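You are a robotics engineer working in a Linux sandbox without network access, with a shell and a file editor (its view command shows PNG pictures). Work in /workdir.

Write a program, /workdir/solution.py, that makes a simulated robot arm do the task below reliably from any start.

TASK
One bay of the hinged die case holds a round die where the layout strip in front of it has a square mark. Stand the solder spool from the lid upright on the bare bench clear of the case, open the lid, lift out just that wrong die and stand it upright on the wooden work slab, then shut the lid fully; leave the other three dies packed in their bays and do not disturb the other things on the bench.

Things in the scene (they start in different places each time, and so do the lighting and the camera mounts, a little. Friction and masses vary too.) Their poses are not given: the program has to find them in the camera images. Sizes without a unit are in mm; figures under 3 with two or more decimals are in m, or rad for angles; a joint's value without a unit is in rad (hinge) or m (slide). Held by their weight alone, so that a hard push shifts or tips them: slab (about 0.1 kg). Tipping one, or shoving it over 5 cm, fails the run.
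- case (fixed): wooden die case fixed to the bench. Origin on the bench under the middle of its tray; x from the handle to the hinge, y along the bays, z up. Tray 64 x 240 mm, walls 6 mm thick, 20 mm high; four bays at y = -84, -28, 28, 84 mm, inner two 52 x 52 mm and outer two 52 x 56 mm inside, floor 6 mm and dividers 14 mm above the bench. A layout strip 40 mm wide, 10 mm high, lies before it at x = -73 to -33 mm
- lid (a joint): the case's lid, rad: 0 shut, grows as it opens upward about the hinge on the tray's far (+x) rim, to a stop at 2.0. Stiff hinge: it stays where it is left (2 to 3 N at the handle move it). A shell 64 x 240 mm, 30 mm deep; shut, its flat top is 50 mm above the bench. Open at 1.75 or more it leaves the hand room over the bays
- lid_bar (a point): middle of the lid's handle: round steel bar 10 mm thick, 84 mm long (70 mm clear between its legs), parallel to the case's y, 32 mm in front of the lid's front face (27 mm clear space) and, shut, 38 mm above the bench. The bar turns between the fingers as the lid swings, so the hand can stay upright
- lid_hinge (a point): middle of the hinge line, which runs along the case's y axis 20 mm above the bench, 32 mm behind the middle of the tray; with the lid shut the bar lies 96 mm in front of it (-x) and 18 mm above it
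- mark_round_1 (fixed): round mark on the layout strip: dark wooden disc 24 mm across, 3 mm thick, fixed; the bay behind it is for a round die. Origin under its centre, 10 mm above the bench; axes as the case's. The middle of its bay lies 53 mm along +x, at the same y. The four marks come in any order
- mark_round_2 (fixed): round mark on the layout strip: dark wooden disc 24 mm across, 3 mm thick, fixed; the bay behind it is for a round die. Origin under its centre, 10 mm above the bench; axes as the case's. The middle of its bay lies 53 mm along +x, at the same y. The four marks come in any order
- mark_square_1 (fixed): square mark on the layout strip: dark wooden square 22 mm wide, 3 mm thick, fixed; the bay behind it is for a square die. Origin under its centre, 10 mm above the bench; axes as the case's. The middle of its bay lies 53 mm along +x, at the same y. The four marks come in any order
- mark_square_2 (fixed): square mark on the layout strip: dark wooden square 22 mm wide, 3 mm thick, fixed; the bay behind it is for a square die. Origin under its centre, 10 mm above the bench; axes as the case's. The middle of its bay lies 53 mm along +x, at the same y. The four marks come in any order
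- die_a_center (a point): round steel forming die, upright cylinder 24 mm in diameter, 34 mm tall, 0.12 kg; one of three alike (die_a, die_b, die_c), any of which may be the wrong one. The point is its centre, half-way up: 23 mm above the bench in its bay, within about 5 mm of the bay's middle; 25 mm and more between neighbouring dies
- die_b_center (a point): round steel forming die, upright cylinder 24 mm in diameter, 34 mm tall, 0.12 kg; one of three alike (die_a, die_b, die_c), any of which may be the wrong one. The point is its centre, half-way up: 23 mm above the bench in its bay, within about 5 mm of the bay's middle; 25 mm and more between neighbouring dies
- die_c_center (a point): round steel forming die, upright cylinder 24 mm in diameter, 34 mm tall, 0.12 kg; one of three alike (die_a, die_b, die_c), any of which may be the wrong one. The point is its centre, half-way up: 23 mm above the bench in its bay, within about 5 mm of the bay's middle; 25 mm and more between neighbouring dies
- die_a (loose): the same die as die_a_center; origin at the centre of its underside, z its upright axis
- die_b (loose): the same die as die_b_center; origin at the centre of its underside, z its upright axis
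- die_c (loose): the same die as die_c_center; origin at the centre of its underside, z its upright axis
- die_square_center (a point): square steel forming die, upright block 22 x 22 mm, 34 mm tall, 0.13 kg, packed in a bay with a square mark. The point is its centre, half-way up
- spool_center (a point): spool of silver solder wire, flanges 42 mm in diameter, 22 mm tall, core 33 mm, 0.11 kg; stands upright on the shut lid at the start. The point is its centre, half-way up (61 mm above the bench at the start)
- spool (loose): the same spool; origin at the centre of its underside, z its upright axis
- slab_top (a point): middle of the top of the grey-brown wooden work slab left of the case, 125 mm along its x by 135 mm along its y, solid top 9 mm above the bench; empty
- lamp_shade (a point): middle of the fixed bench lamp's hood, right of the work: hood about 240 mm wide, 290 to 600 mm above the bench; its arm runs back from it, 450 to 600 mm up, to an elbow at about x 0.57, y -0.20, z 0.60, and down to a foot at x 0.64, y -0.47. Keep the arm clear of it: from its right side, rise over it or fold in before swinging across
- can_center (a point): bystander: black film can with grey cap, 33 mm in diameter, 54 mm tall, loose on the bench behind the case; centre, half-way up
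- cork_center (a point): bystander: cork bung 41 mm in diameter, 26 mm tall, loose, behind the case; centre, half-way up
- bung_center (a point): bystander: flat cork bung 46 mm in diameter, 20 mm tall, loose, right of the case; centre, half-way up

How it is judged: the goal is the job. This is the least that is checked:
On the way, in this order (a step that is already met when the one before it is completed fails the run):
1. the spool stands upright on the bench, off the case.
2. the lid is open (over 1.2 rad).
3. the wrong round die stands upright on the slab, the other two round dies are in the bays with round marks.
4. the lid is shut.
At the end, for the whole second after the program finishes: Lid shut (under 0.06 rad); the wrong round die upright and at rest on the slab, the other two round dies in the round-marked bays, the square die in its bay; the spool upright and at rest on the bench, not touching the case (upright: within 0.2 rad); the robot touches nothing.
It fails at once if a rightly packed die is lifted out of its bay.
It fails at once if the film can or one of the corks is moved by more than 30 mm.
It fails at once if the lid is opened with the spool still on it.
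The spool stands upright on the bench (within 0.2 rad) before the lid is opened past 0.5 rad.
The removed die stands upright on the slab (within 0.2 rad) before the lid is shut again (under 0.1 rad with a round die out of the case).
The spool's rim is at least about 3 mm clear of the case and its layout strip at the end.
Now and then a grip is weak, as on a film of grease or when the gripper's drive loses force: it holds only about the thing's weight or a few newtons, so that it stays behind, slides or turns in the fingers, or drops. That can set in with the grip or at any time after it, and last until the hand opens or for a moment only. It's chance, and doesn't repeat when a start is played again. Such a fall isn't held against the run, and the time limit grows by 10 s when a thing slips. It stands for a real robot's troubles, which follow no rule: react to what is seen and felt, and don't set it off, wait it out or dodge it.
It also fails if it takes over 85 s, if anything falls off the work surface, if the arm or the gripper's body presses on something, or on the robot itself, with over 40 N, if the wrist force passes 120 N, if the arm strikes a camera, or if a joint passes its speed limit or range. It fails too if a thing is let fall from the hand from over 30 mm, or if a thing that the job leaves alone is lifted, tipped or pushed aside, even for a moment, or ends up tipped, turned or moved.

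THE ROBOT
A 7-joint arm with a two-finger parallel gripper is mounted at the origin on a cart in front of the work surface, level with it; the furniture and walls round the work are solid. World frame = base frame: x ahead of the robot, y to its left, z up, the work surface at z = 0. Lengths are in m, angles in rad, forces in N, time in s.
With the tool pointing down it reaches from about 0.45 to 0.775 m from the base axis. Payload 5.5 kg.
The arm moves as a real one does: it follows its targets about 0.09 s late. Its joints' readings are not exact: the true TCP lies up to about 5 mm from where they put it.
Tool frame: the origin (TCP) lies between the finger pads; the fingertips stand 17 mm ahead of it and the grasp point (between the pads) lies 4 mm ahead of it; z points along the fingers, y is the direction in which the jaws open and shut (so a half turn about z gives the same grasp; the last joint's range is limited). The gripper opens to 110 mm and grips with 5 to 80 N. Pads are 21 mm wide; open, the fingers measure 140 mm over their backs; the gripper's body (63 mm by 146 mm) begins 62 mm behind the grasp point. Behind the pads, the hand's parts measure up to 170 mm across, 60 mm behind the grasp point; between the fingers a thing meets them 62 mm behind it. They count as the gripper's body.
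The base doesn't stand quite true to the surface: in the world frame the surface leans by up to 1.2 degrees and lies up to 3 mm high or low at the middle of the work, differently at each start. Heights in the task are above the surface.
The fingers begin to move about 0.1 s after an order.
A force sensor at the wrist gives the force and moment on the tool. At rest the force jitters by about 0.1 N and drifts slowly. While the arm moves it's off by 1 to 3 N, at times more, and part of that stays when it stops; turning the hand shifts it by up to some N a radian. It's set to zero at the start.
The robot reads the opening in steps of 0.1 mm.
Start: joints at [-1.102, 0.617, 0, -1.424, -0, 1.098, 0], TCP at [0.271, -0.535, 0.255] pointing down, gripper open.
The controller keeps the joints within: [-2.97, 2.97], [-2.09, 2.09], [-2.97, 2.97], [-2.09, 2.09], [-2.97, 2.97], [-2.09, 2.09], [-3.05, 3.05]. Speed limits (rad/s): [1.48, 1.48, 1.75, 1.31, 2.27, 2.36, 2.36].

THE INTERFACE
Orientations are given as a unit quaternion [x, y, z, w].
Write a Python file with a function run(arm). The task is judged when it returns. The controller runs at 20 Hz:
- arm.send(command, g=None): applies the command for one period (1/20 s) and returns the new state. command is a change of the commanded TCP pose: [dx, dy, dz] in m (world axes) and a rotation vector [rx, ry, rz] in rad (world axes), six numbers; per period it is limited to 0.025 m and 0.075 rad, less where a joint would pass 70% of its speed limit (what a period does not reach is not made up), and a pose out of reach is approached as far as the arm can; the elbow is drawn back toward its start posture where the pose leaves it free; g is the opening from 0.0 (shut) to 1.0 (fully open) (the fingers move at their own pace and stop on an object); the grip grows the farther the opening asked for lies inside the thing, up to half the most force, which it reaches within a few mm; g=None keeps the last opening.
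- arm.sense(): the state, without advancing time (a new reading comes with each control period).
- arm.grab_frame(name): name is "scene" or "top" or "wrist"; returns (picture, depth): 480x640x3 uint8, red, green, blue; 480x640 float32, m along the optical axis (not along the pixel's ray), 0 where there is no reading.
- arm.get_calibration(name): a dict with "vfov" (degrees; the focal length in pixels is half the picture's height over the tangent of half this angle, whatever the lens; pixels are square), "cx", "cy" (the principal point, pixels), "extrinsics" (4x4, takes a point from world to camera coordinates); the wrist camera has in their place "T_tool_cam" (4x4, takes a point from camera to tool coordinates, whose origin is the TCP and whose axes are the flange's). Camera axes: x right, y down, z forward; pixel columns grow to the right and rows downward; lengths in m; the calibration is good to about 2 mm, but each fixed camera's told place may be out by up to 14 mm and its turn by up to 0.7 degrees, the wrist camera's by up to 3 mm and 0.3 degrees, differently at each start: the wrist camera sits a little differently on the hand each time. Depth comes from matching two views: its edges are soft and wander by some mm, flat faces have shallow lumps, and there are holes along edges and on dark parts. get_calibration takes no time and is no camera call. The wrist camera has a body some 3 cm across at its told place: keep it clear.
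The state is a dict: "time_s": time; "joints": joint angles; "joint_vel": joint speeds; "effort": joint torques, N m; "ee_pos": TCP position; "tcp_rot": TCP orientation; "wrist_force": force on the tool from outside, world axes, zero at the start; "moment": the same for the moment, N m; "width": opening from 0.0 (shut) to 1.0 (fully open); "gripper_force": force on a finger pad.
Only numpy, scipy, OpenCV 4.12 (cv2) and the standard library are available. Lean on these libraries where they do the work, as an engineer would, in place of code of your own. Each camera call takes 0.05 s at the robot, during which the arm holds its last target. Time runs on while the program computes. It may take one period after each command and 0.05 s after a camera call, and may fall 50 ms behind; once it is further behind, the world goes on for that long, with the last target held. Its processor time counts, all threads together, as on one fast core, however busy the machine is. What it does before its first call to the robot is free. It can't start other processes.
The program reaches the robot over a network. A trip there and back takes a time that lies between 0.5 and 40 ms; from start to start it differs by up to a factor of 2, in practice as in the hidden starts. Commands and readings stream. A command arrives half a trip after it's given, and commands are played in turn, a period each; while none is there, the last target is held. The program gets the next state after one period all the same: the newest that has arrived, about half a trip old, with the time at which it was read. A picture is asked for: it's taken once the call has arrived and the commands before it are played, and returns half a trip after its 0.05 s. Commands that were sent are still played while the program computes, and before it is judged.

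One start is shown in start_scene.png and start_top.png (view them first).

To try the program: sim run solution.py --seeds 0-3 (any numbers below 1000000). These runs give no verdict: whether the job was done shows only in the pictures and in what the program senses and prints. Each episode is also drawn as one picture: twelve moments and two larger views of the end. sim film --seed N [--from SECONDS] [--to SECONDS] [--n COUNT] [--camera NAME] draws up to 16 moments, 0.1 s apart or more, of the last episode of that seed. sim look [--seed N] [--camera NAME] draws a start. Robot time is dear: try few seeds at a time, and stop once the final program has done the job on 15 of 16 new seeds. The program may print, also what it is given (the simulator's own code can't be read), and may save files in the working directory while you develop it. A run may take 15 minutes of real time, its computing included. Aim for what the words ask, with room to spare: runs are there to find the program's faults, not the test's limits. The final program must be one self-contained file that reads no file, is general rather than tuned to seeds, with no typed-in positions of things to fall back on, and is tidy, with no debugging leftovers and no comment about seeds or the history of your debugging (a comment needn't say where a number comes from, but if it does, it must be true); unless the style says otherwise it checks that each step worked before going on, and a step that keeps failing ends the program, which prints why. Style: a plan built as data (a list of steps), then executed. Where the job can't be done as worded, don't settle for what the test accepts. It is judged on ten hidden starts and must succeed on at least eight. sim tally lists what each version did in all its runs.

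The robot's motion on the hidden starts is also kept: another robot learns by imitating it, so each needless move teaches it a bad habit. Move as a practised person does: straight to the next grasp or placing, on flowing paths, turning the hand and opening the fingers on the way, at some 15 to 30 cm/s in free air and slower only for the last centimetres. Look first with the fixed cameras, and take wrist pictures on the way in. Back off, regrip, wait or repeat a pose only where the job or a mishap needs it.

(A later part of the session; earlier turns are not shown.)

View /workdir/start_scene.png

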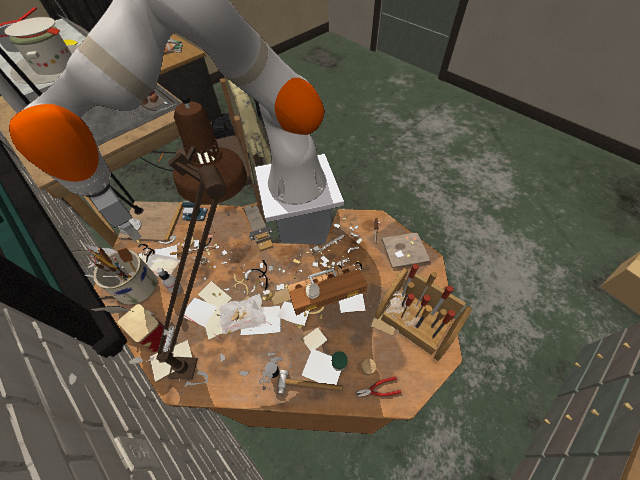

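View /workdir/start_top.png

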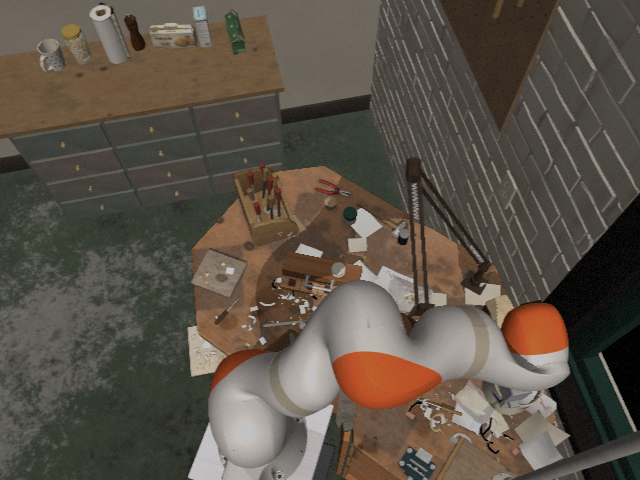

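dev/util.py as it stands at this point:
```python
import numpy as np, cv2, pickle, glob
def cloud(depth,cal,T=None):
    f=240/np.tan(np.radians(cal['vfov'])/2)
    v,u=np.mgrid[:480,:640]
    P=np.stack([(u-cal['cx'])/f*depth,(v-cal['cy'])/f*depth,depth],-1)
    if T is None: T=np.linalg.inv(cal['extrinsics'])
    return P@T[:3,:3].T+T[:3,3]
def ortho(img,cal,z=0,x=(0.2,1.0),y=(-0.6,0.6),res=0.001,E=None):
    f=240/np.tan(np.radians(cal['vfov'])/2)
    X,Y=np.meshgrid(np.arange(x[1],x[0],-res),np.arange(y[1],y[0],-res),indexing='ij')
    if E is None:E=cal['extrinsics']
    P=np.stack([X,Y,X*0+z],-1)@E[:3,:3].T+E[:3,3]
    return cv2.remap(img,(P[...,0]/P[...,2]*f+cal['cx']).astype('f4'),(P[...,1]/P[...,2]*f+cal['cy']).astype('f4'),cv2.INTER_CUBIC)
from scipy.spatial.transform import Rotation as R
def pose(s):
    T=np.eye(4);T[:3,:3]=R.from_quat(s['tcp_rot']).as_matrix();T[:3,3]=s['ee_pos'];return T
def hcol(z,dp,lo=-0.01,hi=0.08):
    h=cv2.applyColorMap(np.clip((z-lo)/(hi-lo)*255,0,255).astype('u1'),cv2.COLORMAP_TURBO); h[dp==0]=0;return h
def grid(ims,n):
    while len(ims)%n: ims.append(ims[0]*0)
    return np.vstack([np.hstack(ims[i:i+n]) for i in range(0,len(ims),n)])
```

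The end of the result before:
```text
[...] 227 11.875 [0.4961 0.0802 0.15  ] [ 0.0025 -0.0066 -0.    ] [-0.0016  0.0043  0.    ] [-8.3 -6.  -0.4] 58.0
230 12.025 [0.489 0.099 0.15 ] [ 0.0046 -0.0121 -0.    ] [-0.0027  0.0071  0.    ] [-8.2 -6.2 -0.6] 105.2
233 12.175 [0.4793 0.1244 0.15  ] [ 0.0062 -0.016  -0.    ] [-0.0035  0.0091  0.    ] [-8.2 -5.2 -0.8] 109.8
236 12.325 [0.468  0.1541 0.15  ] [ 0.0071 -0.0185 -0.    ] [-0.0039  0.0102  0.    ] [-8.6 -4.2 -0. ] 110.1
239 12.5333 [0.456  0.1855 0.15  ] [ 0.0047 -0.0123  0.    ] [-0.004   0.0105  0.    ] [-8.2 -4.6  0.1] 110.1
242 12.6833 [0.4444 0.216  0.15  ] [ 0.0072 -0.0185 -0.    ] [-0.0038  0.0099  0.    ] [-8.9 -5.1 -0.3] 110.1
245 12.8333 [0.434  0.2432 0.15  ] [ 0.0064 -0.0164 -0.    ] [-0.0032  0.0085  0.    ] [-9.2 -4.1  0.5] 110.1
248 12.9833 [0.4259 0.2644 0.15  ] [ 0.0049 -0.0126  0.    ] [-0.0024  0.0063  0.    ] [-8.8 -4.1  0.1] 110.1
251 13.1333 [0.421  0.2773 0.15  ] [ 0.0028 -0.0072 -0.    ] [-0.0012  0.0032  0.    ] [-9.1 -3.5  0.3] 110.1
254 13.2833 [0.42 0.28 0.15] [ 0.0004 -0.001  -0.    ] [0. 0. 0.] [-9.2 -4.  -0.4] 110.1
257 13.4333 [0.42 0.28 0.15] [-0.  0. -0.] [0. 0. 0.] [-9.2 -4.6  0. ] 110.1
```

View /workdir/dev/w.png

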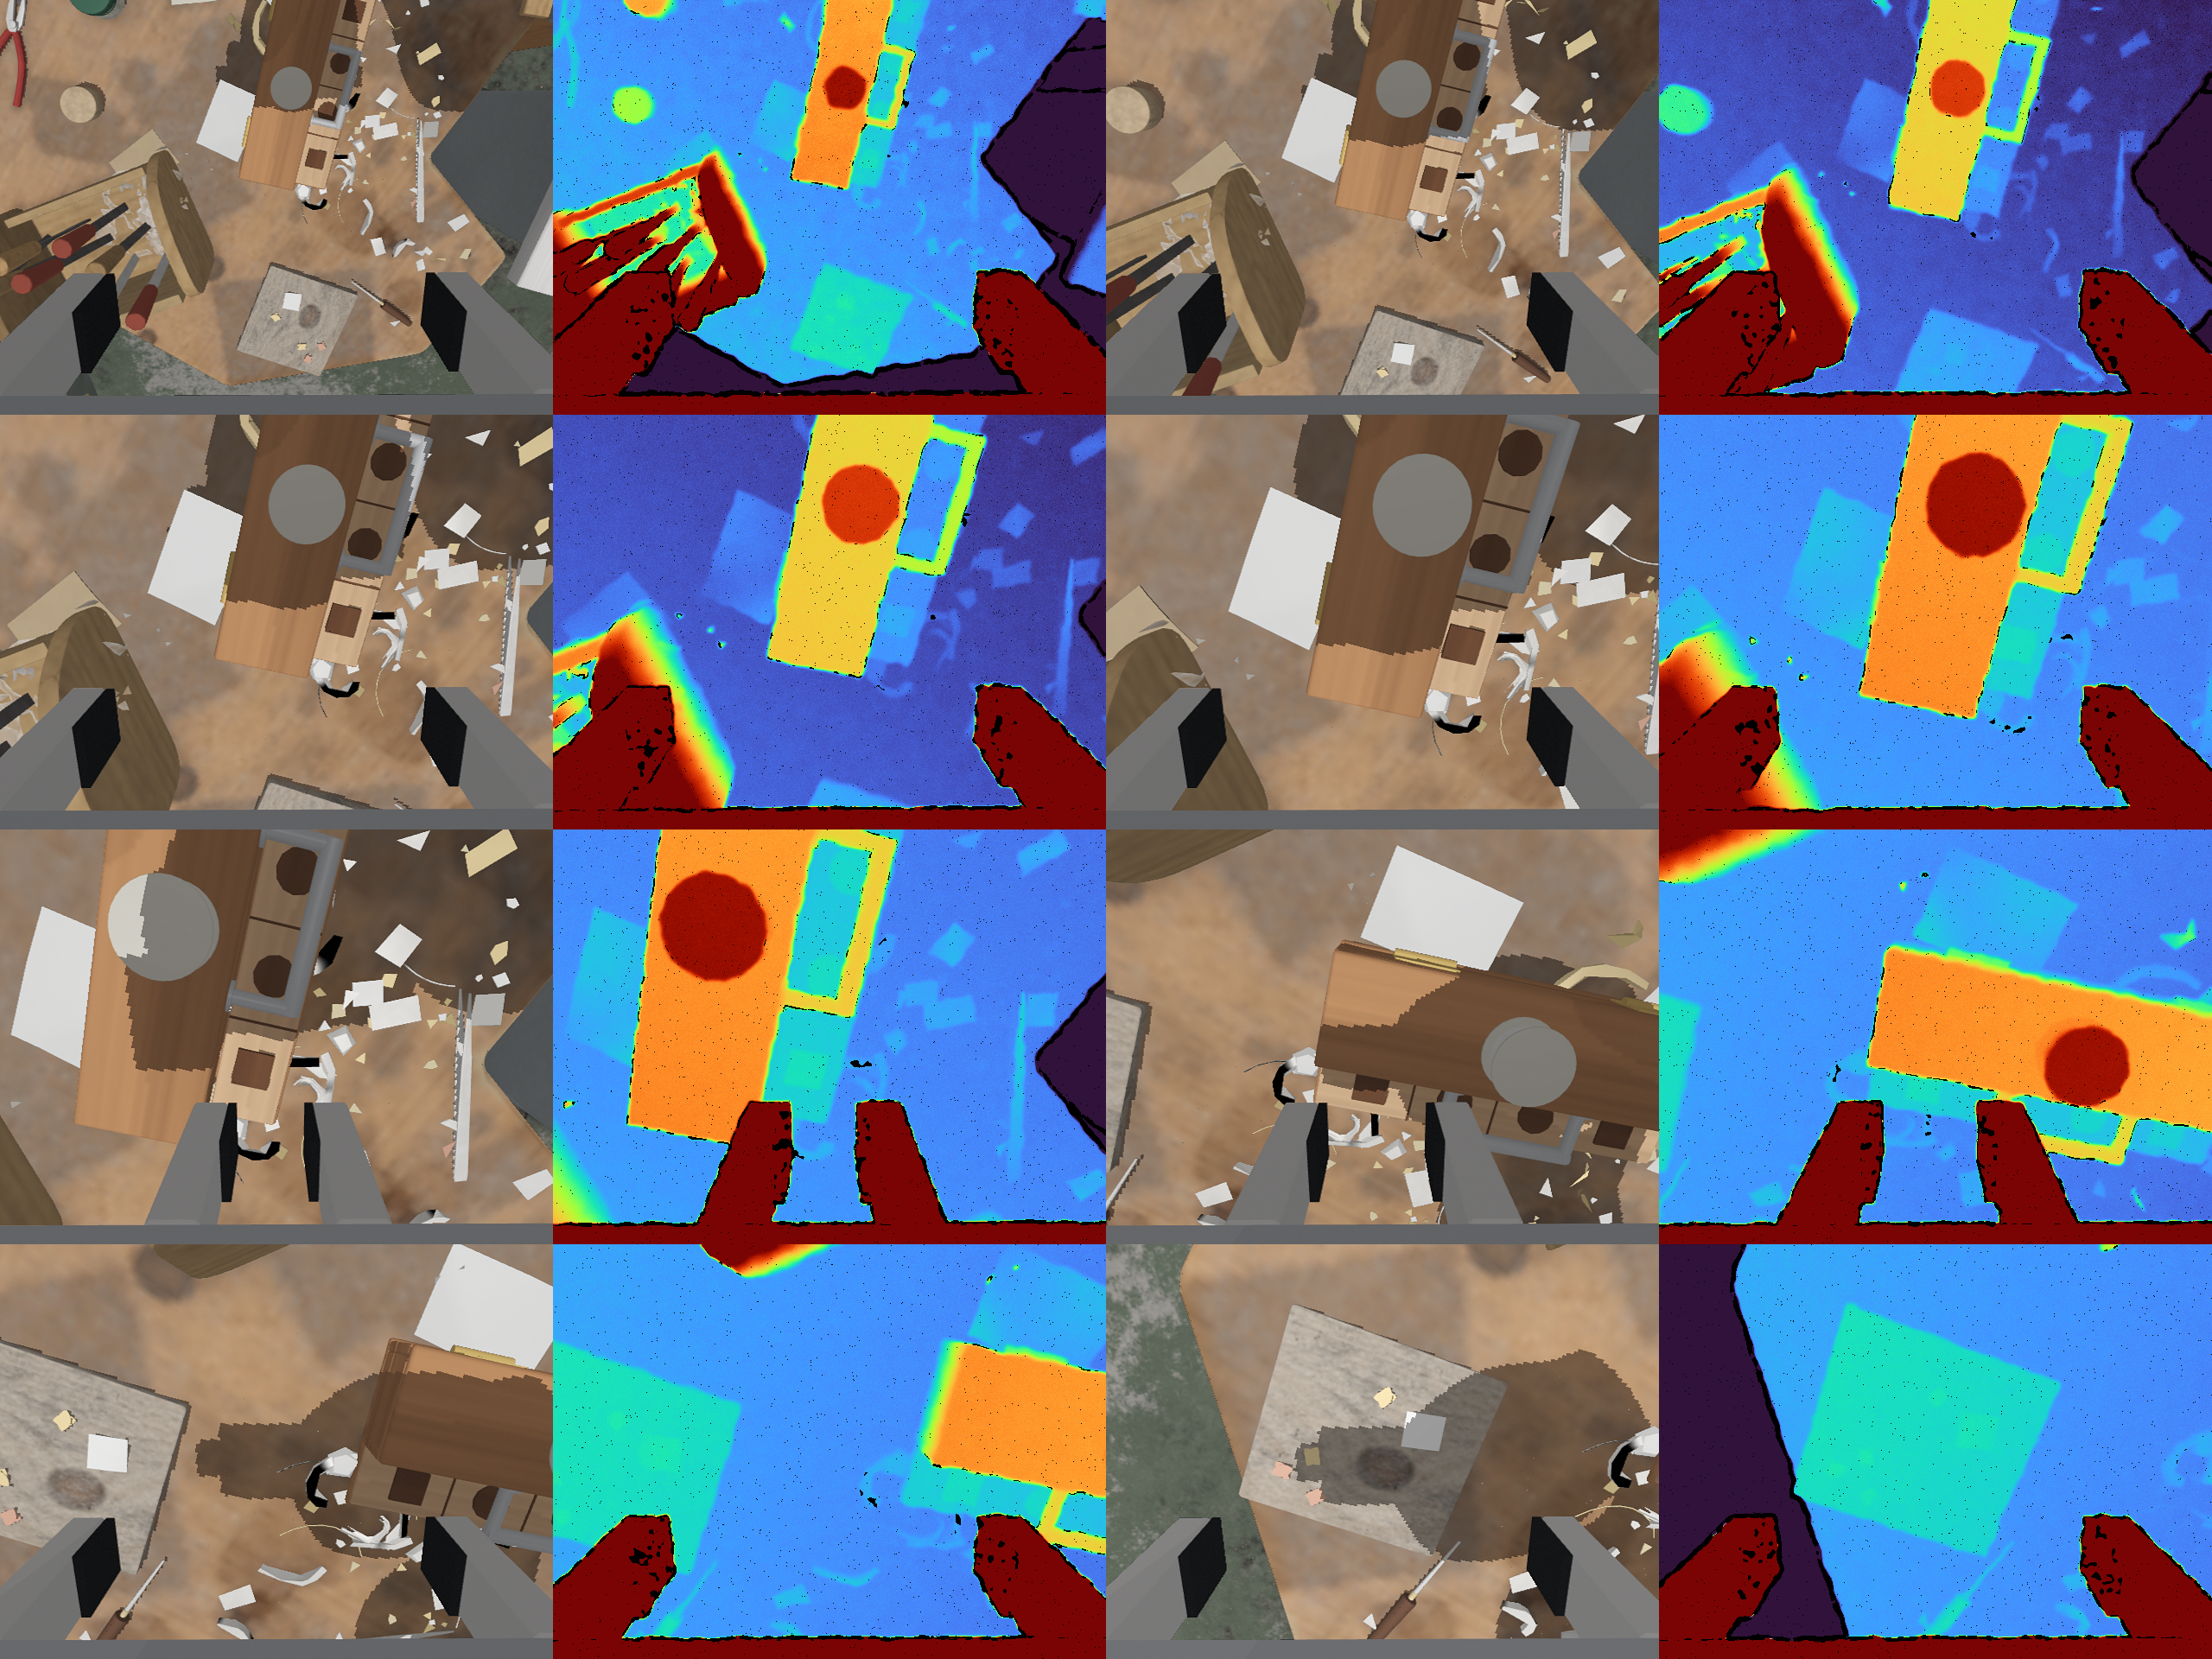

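```bash
cd /workdir/dev; cat > v4.py <<'E'
from util import *
d=pickle.load(open(f'log_1455.pkl','rb'));c=d['cal']['wrist']
im,dp=d['frames'][6][1]
P=cloud(dp,c,c['T_tool_cam'])[dp>0]*1000
for z in range(20,-70,-5):
    m=(abs(P[:,2]-z)<1.5)&(P[:,1]>0)
    if m.sum()>5: print(z,m.sum(),np.percentile(P[m,0],[2,50,98]).round(1),np.percentile(P[m,1],[1,99]).round(1))
ims=[]
f=240/np.tan(np.radians(c['vfov'])/2)
fr=[pickle.load(open(f,'rb'))['wrist'][0] for f in sorted(glob.glob('start_*.pkl'))]+[d['frames'][1][1]]
for im,dp in fr:
    I=cv2.resize((255*(im[290:470,:,::-1]/255)**.6).astype('u1'),None,fx=3,fy=3,interpolation=cv2.INTER_NEAREST)
    for x in(-.0105,.0105):
      for y in (-.055,.055):
        for z in (.017,-.009):
            p=np.linalg.inv(c['T_tool_cam'])@[x,y,z,1]
            cv2.circle(I,(int((p[0]/p[2]*f+c['cx']+.5)*3),int((p[1]/p[2]*f+c['cy']-290+.5)*3)),3,(0,0,255),-1)
    ims.append(np.hstack([I[:,:520],I[:,-520:]]))
    print(im[350,100:135,0], im[350,475:510,0])
cv2.imwrite('w.png',grid(ims,2))
E
python3 v4.py
```

View /workdir/dev/w.png

```text
20 34 [-6.6 -4.9 26. ] [10.9 26.3]
15 91 [-8.7 -7.1 39.3] [10.5 36.6]
10 219 [-9.7 -9.  20.3] [10.2 27.1]
5 248 [-9.8 -9.  17.5] [ 9.8 29.4]
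0 366 [-9.8 -8.8 20.6] [ 9.8 33.6]
-5 358 [-9.7 -8.9 14.9] [ 9.9 26.1]
-10 880 [-9.8 -2.5 11.8] [10. 26.]
-15 437 [-10.1  -8.9  10.2] [12.7 28.5]
-20 460 [-10.   -9.   10.1] [12.7 28.9]
-25 533 [-9.9 -8.8  7.4] [ 5.3 28.9]
-30 584 [-9.8 -8.9  3.5] [12.6 34.6]
-35 628 [-9.8 -8.9 -0.7] [12.2 26.7]
-40 639 [-10.   -9.   -4.7] [11.7 25.7]
-45 383 [-10.4  -9.3  -8.1] [ 7.  45.6]
-50 77 [-14.  -12.7 -11.1] [ 5.6 52.3]
-55 136 [-18.2 -16.6 -15.4] [ 0.3 45.6]
-60 343 [-22.1 -21.3 -19.7] [ 0.6 42.9]
-65 3933 [-23.8 -22.9 -22. ] [ 0.4 40.3]
[ 14  13  10  13   8  13  14  14  14  14  13  13  13  15  18  13  10  16
  14  14  12  13  13  12  11  11   6  60 142 187 184 185 186 186 186] [170 169 170 165 127  39  46  47  47  48  47  47  46  47  48  48  48  49
  46  49  48  48  48  47  47  48  48  47  48  49  48  49  48  48  49]
[ 17  11  15  15  15  11  17  11  14  15  13  16  16  11  13  16  14  16
  13  13  14  16  13  11  13  14  17  15  17  18  14  12   6  89 164] [172 170 170 170 170 170 169 169 170 171 175 164  44  12  16  17  13  16
  14  16  16  14  18  14  10  13  17  16  15  18  12  14  14  16  15]
[19 16 13 18 16 17 18 16 18 17 16 15 15 17 19 17 17 18 15 18 15 15 18 18
 16 15 16 18 18 17 15 18 16 19 12] [ 94  91  87 119 166 161 159 159 160 160 160 161 162 150  46   9  12  16
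  16  16  18  15  16  17  13  16  19  17  15  15  16  18  18  13  14]
[17 17 19 17 16 17 17 19 16 18 21 18 17 13 17 16 17 16 16 19 17 16 15 16
 19 17 17 17 16 18 16 17 17 17 15] [ 94  92  88 118 165 161 159 160 159 160 160 160 163 150  45   9  17  14
  16  15  16  16  15  14  15  17  14  18  17  19  17  17  14  13  17]
```

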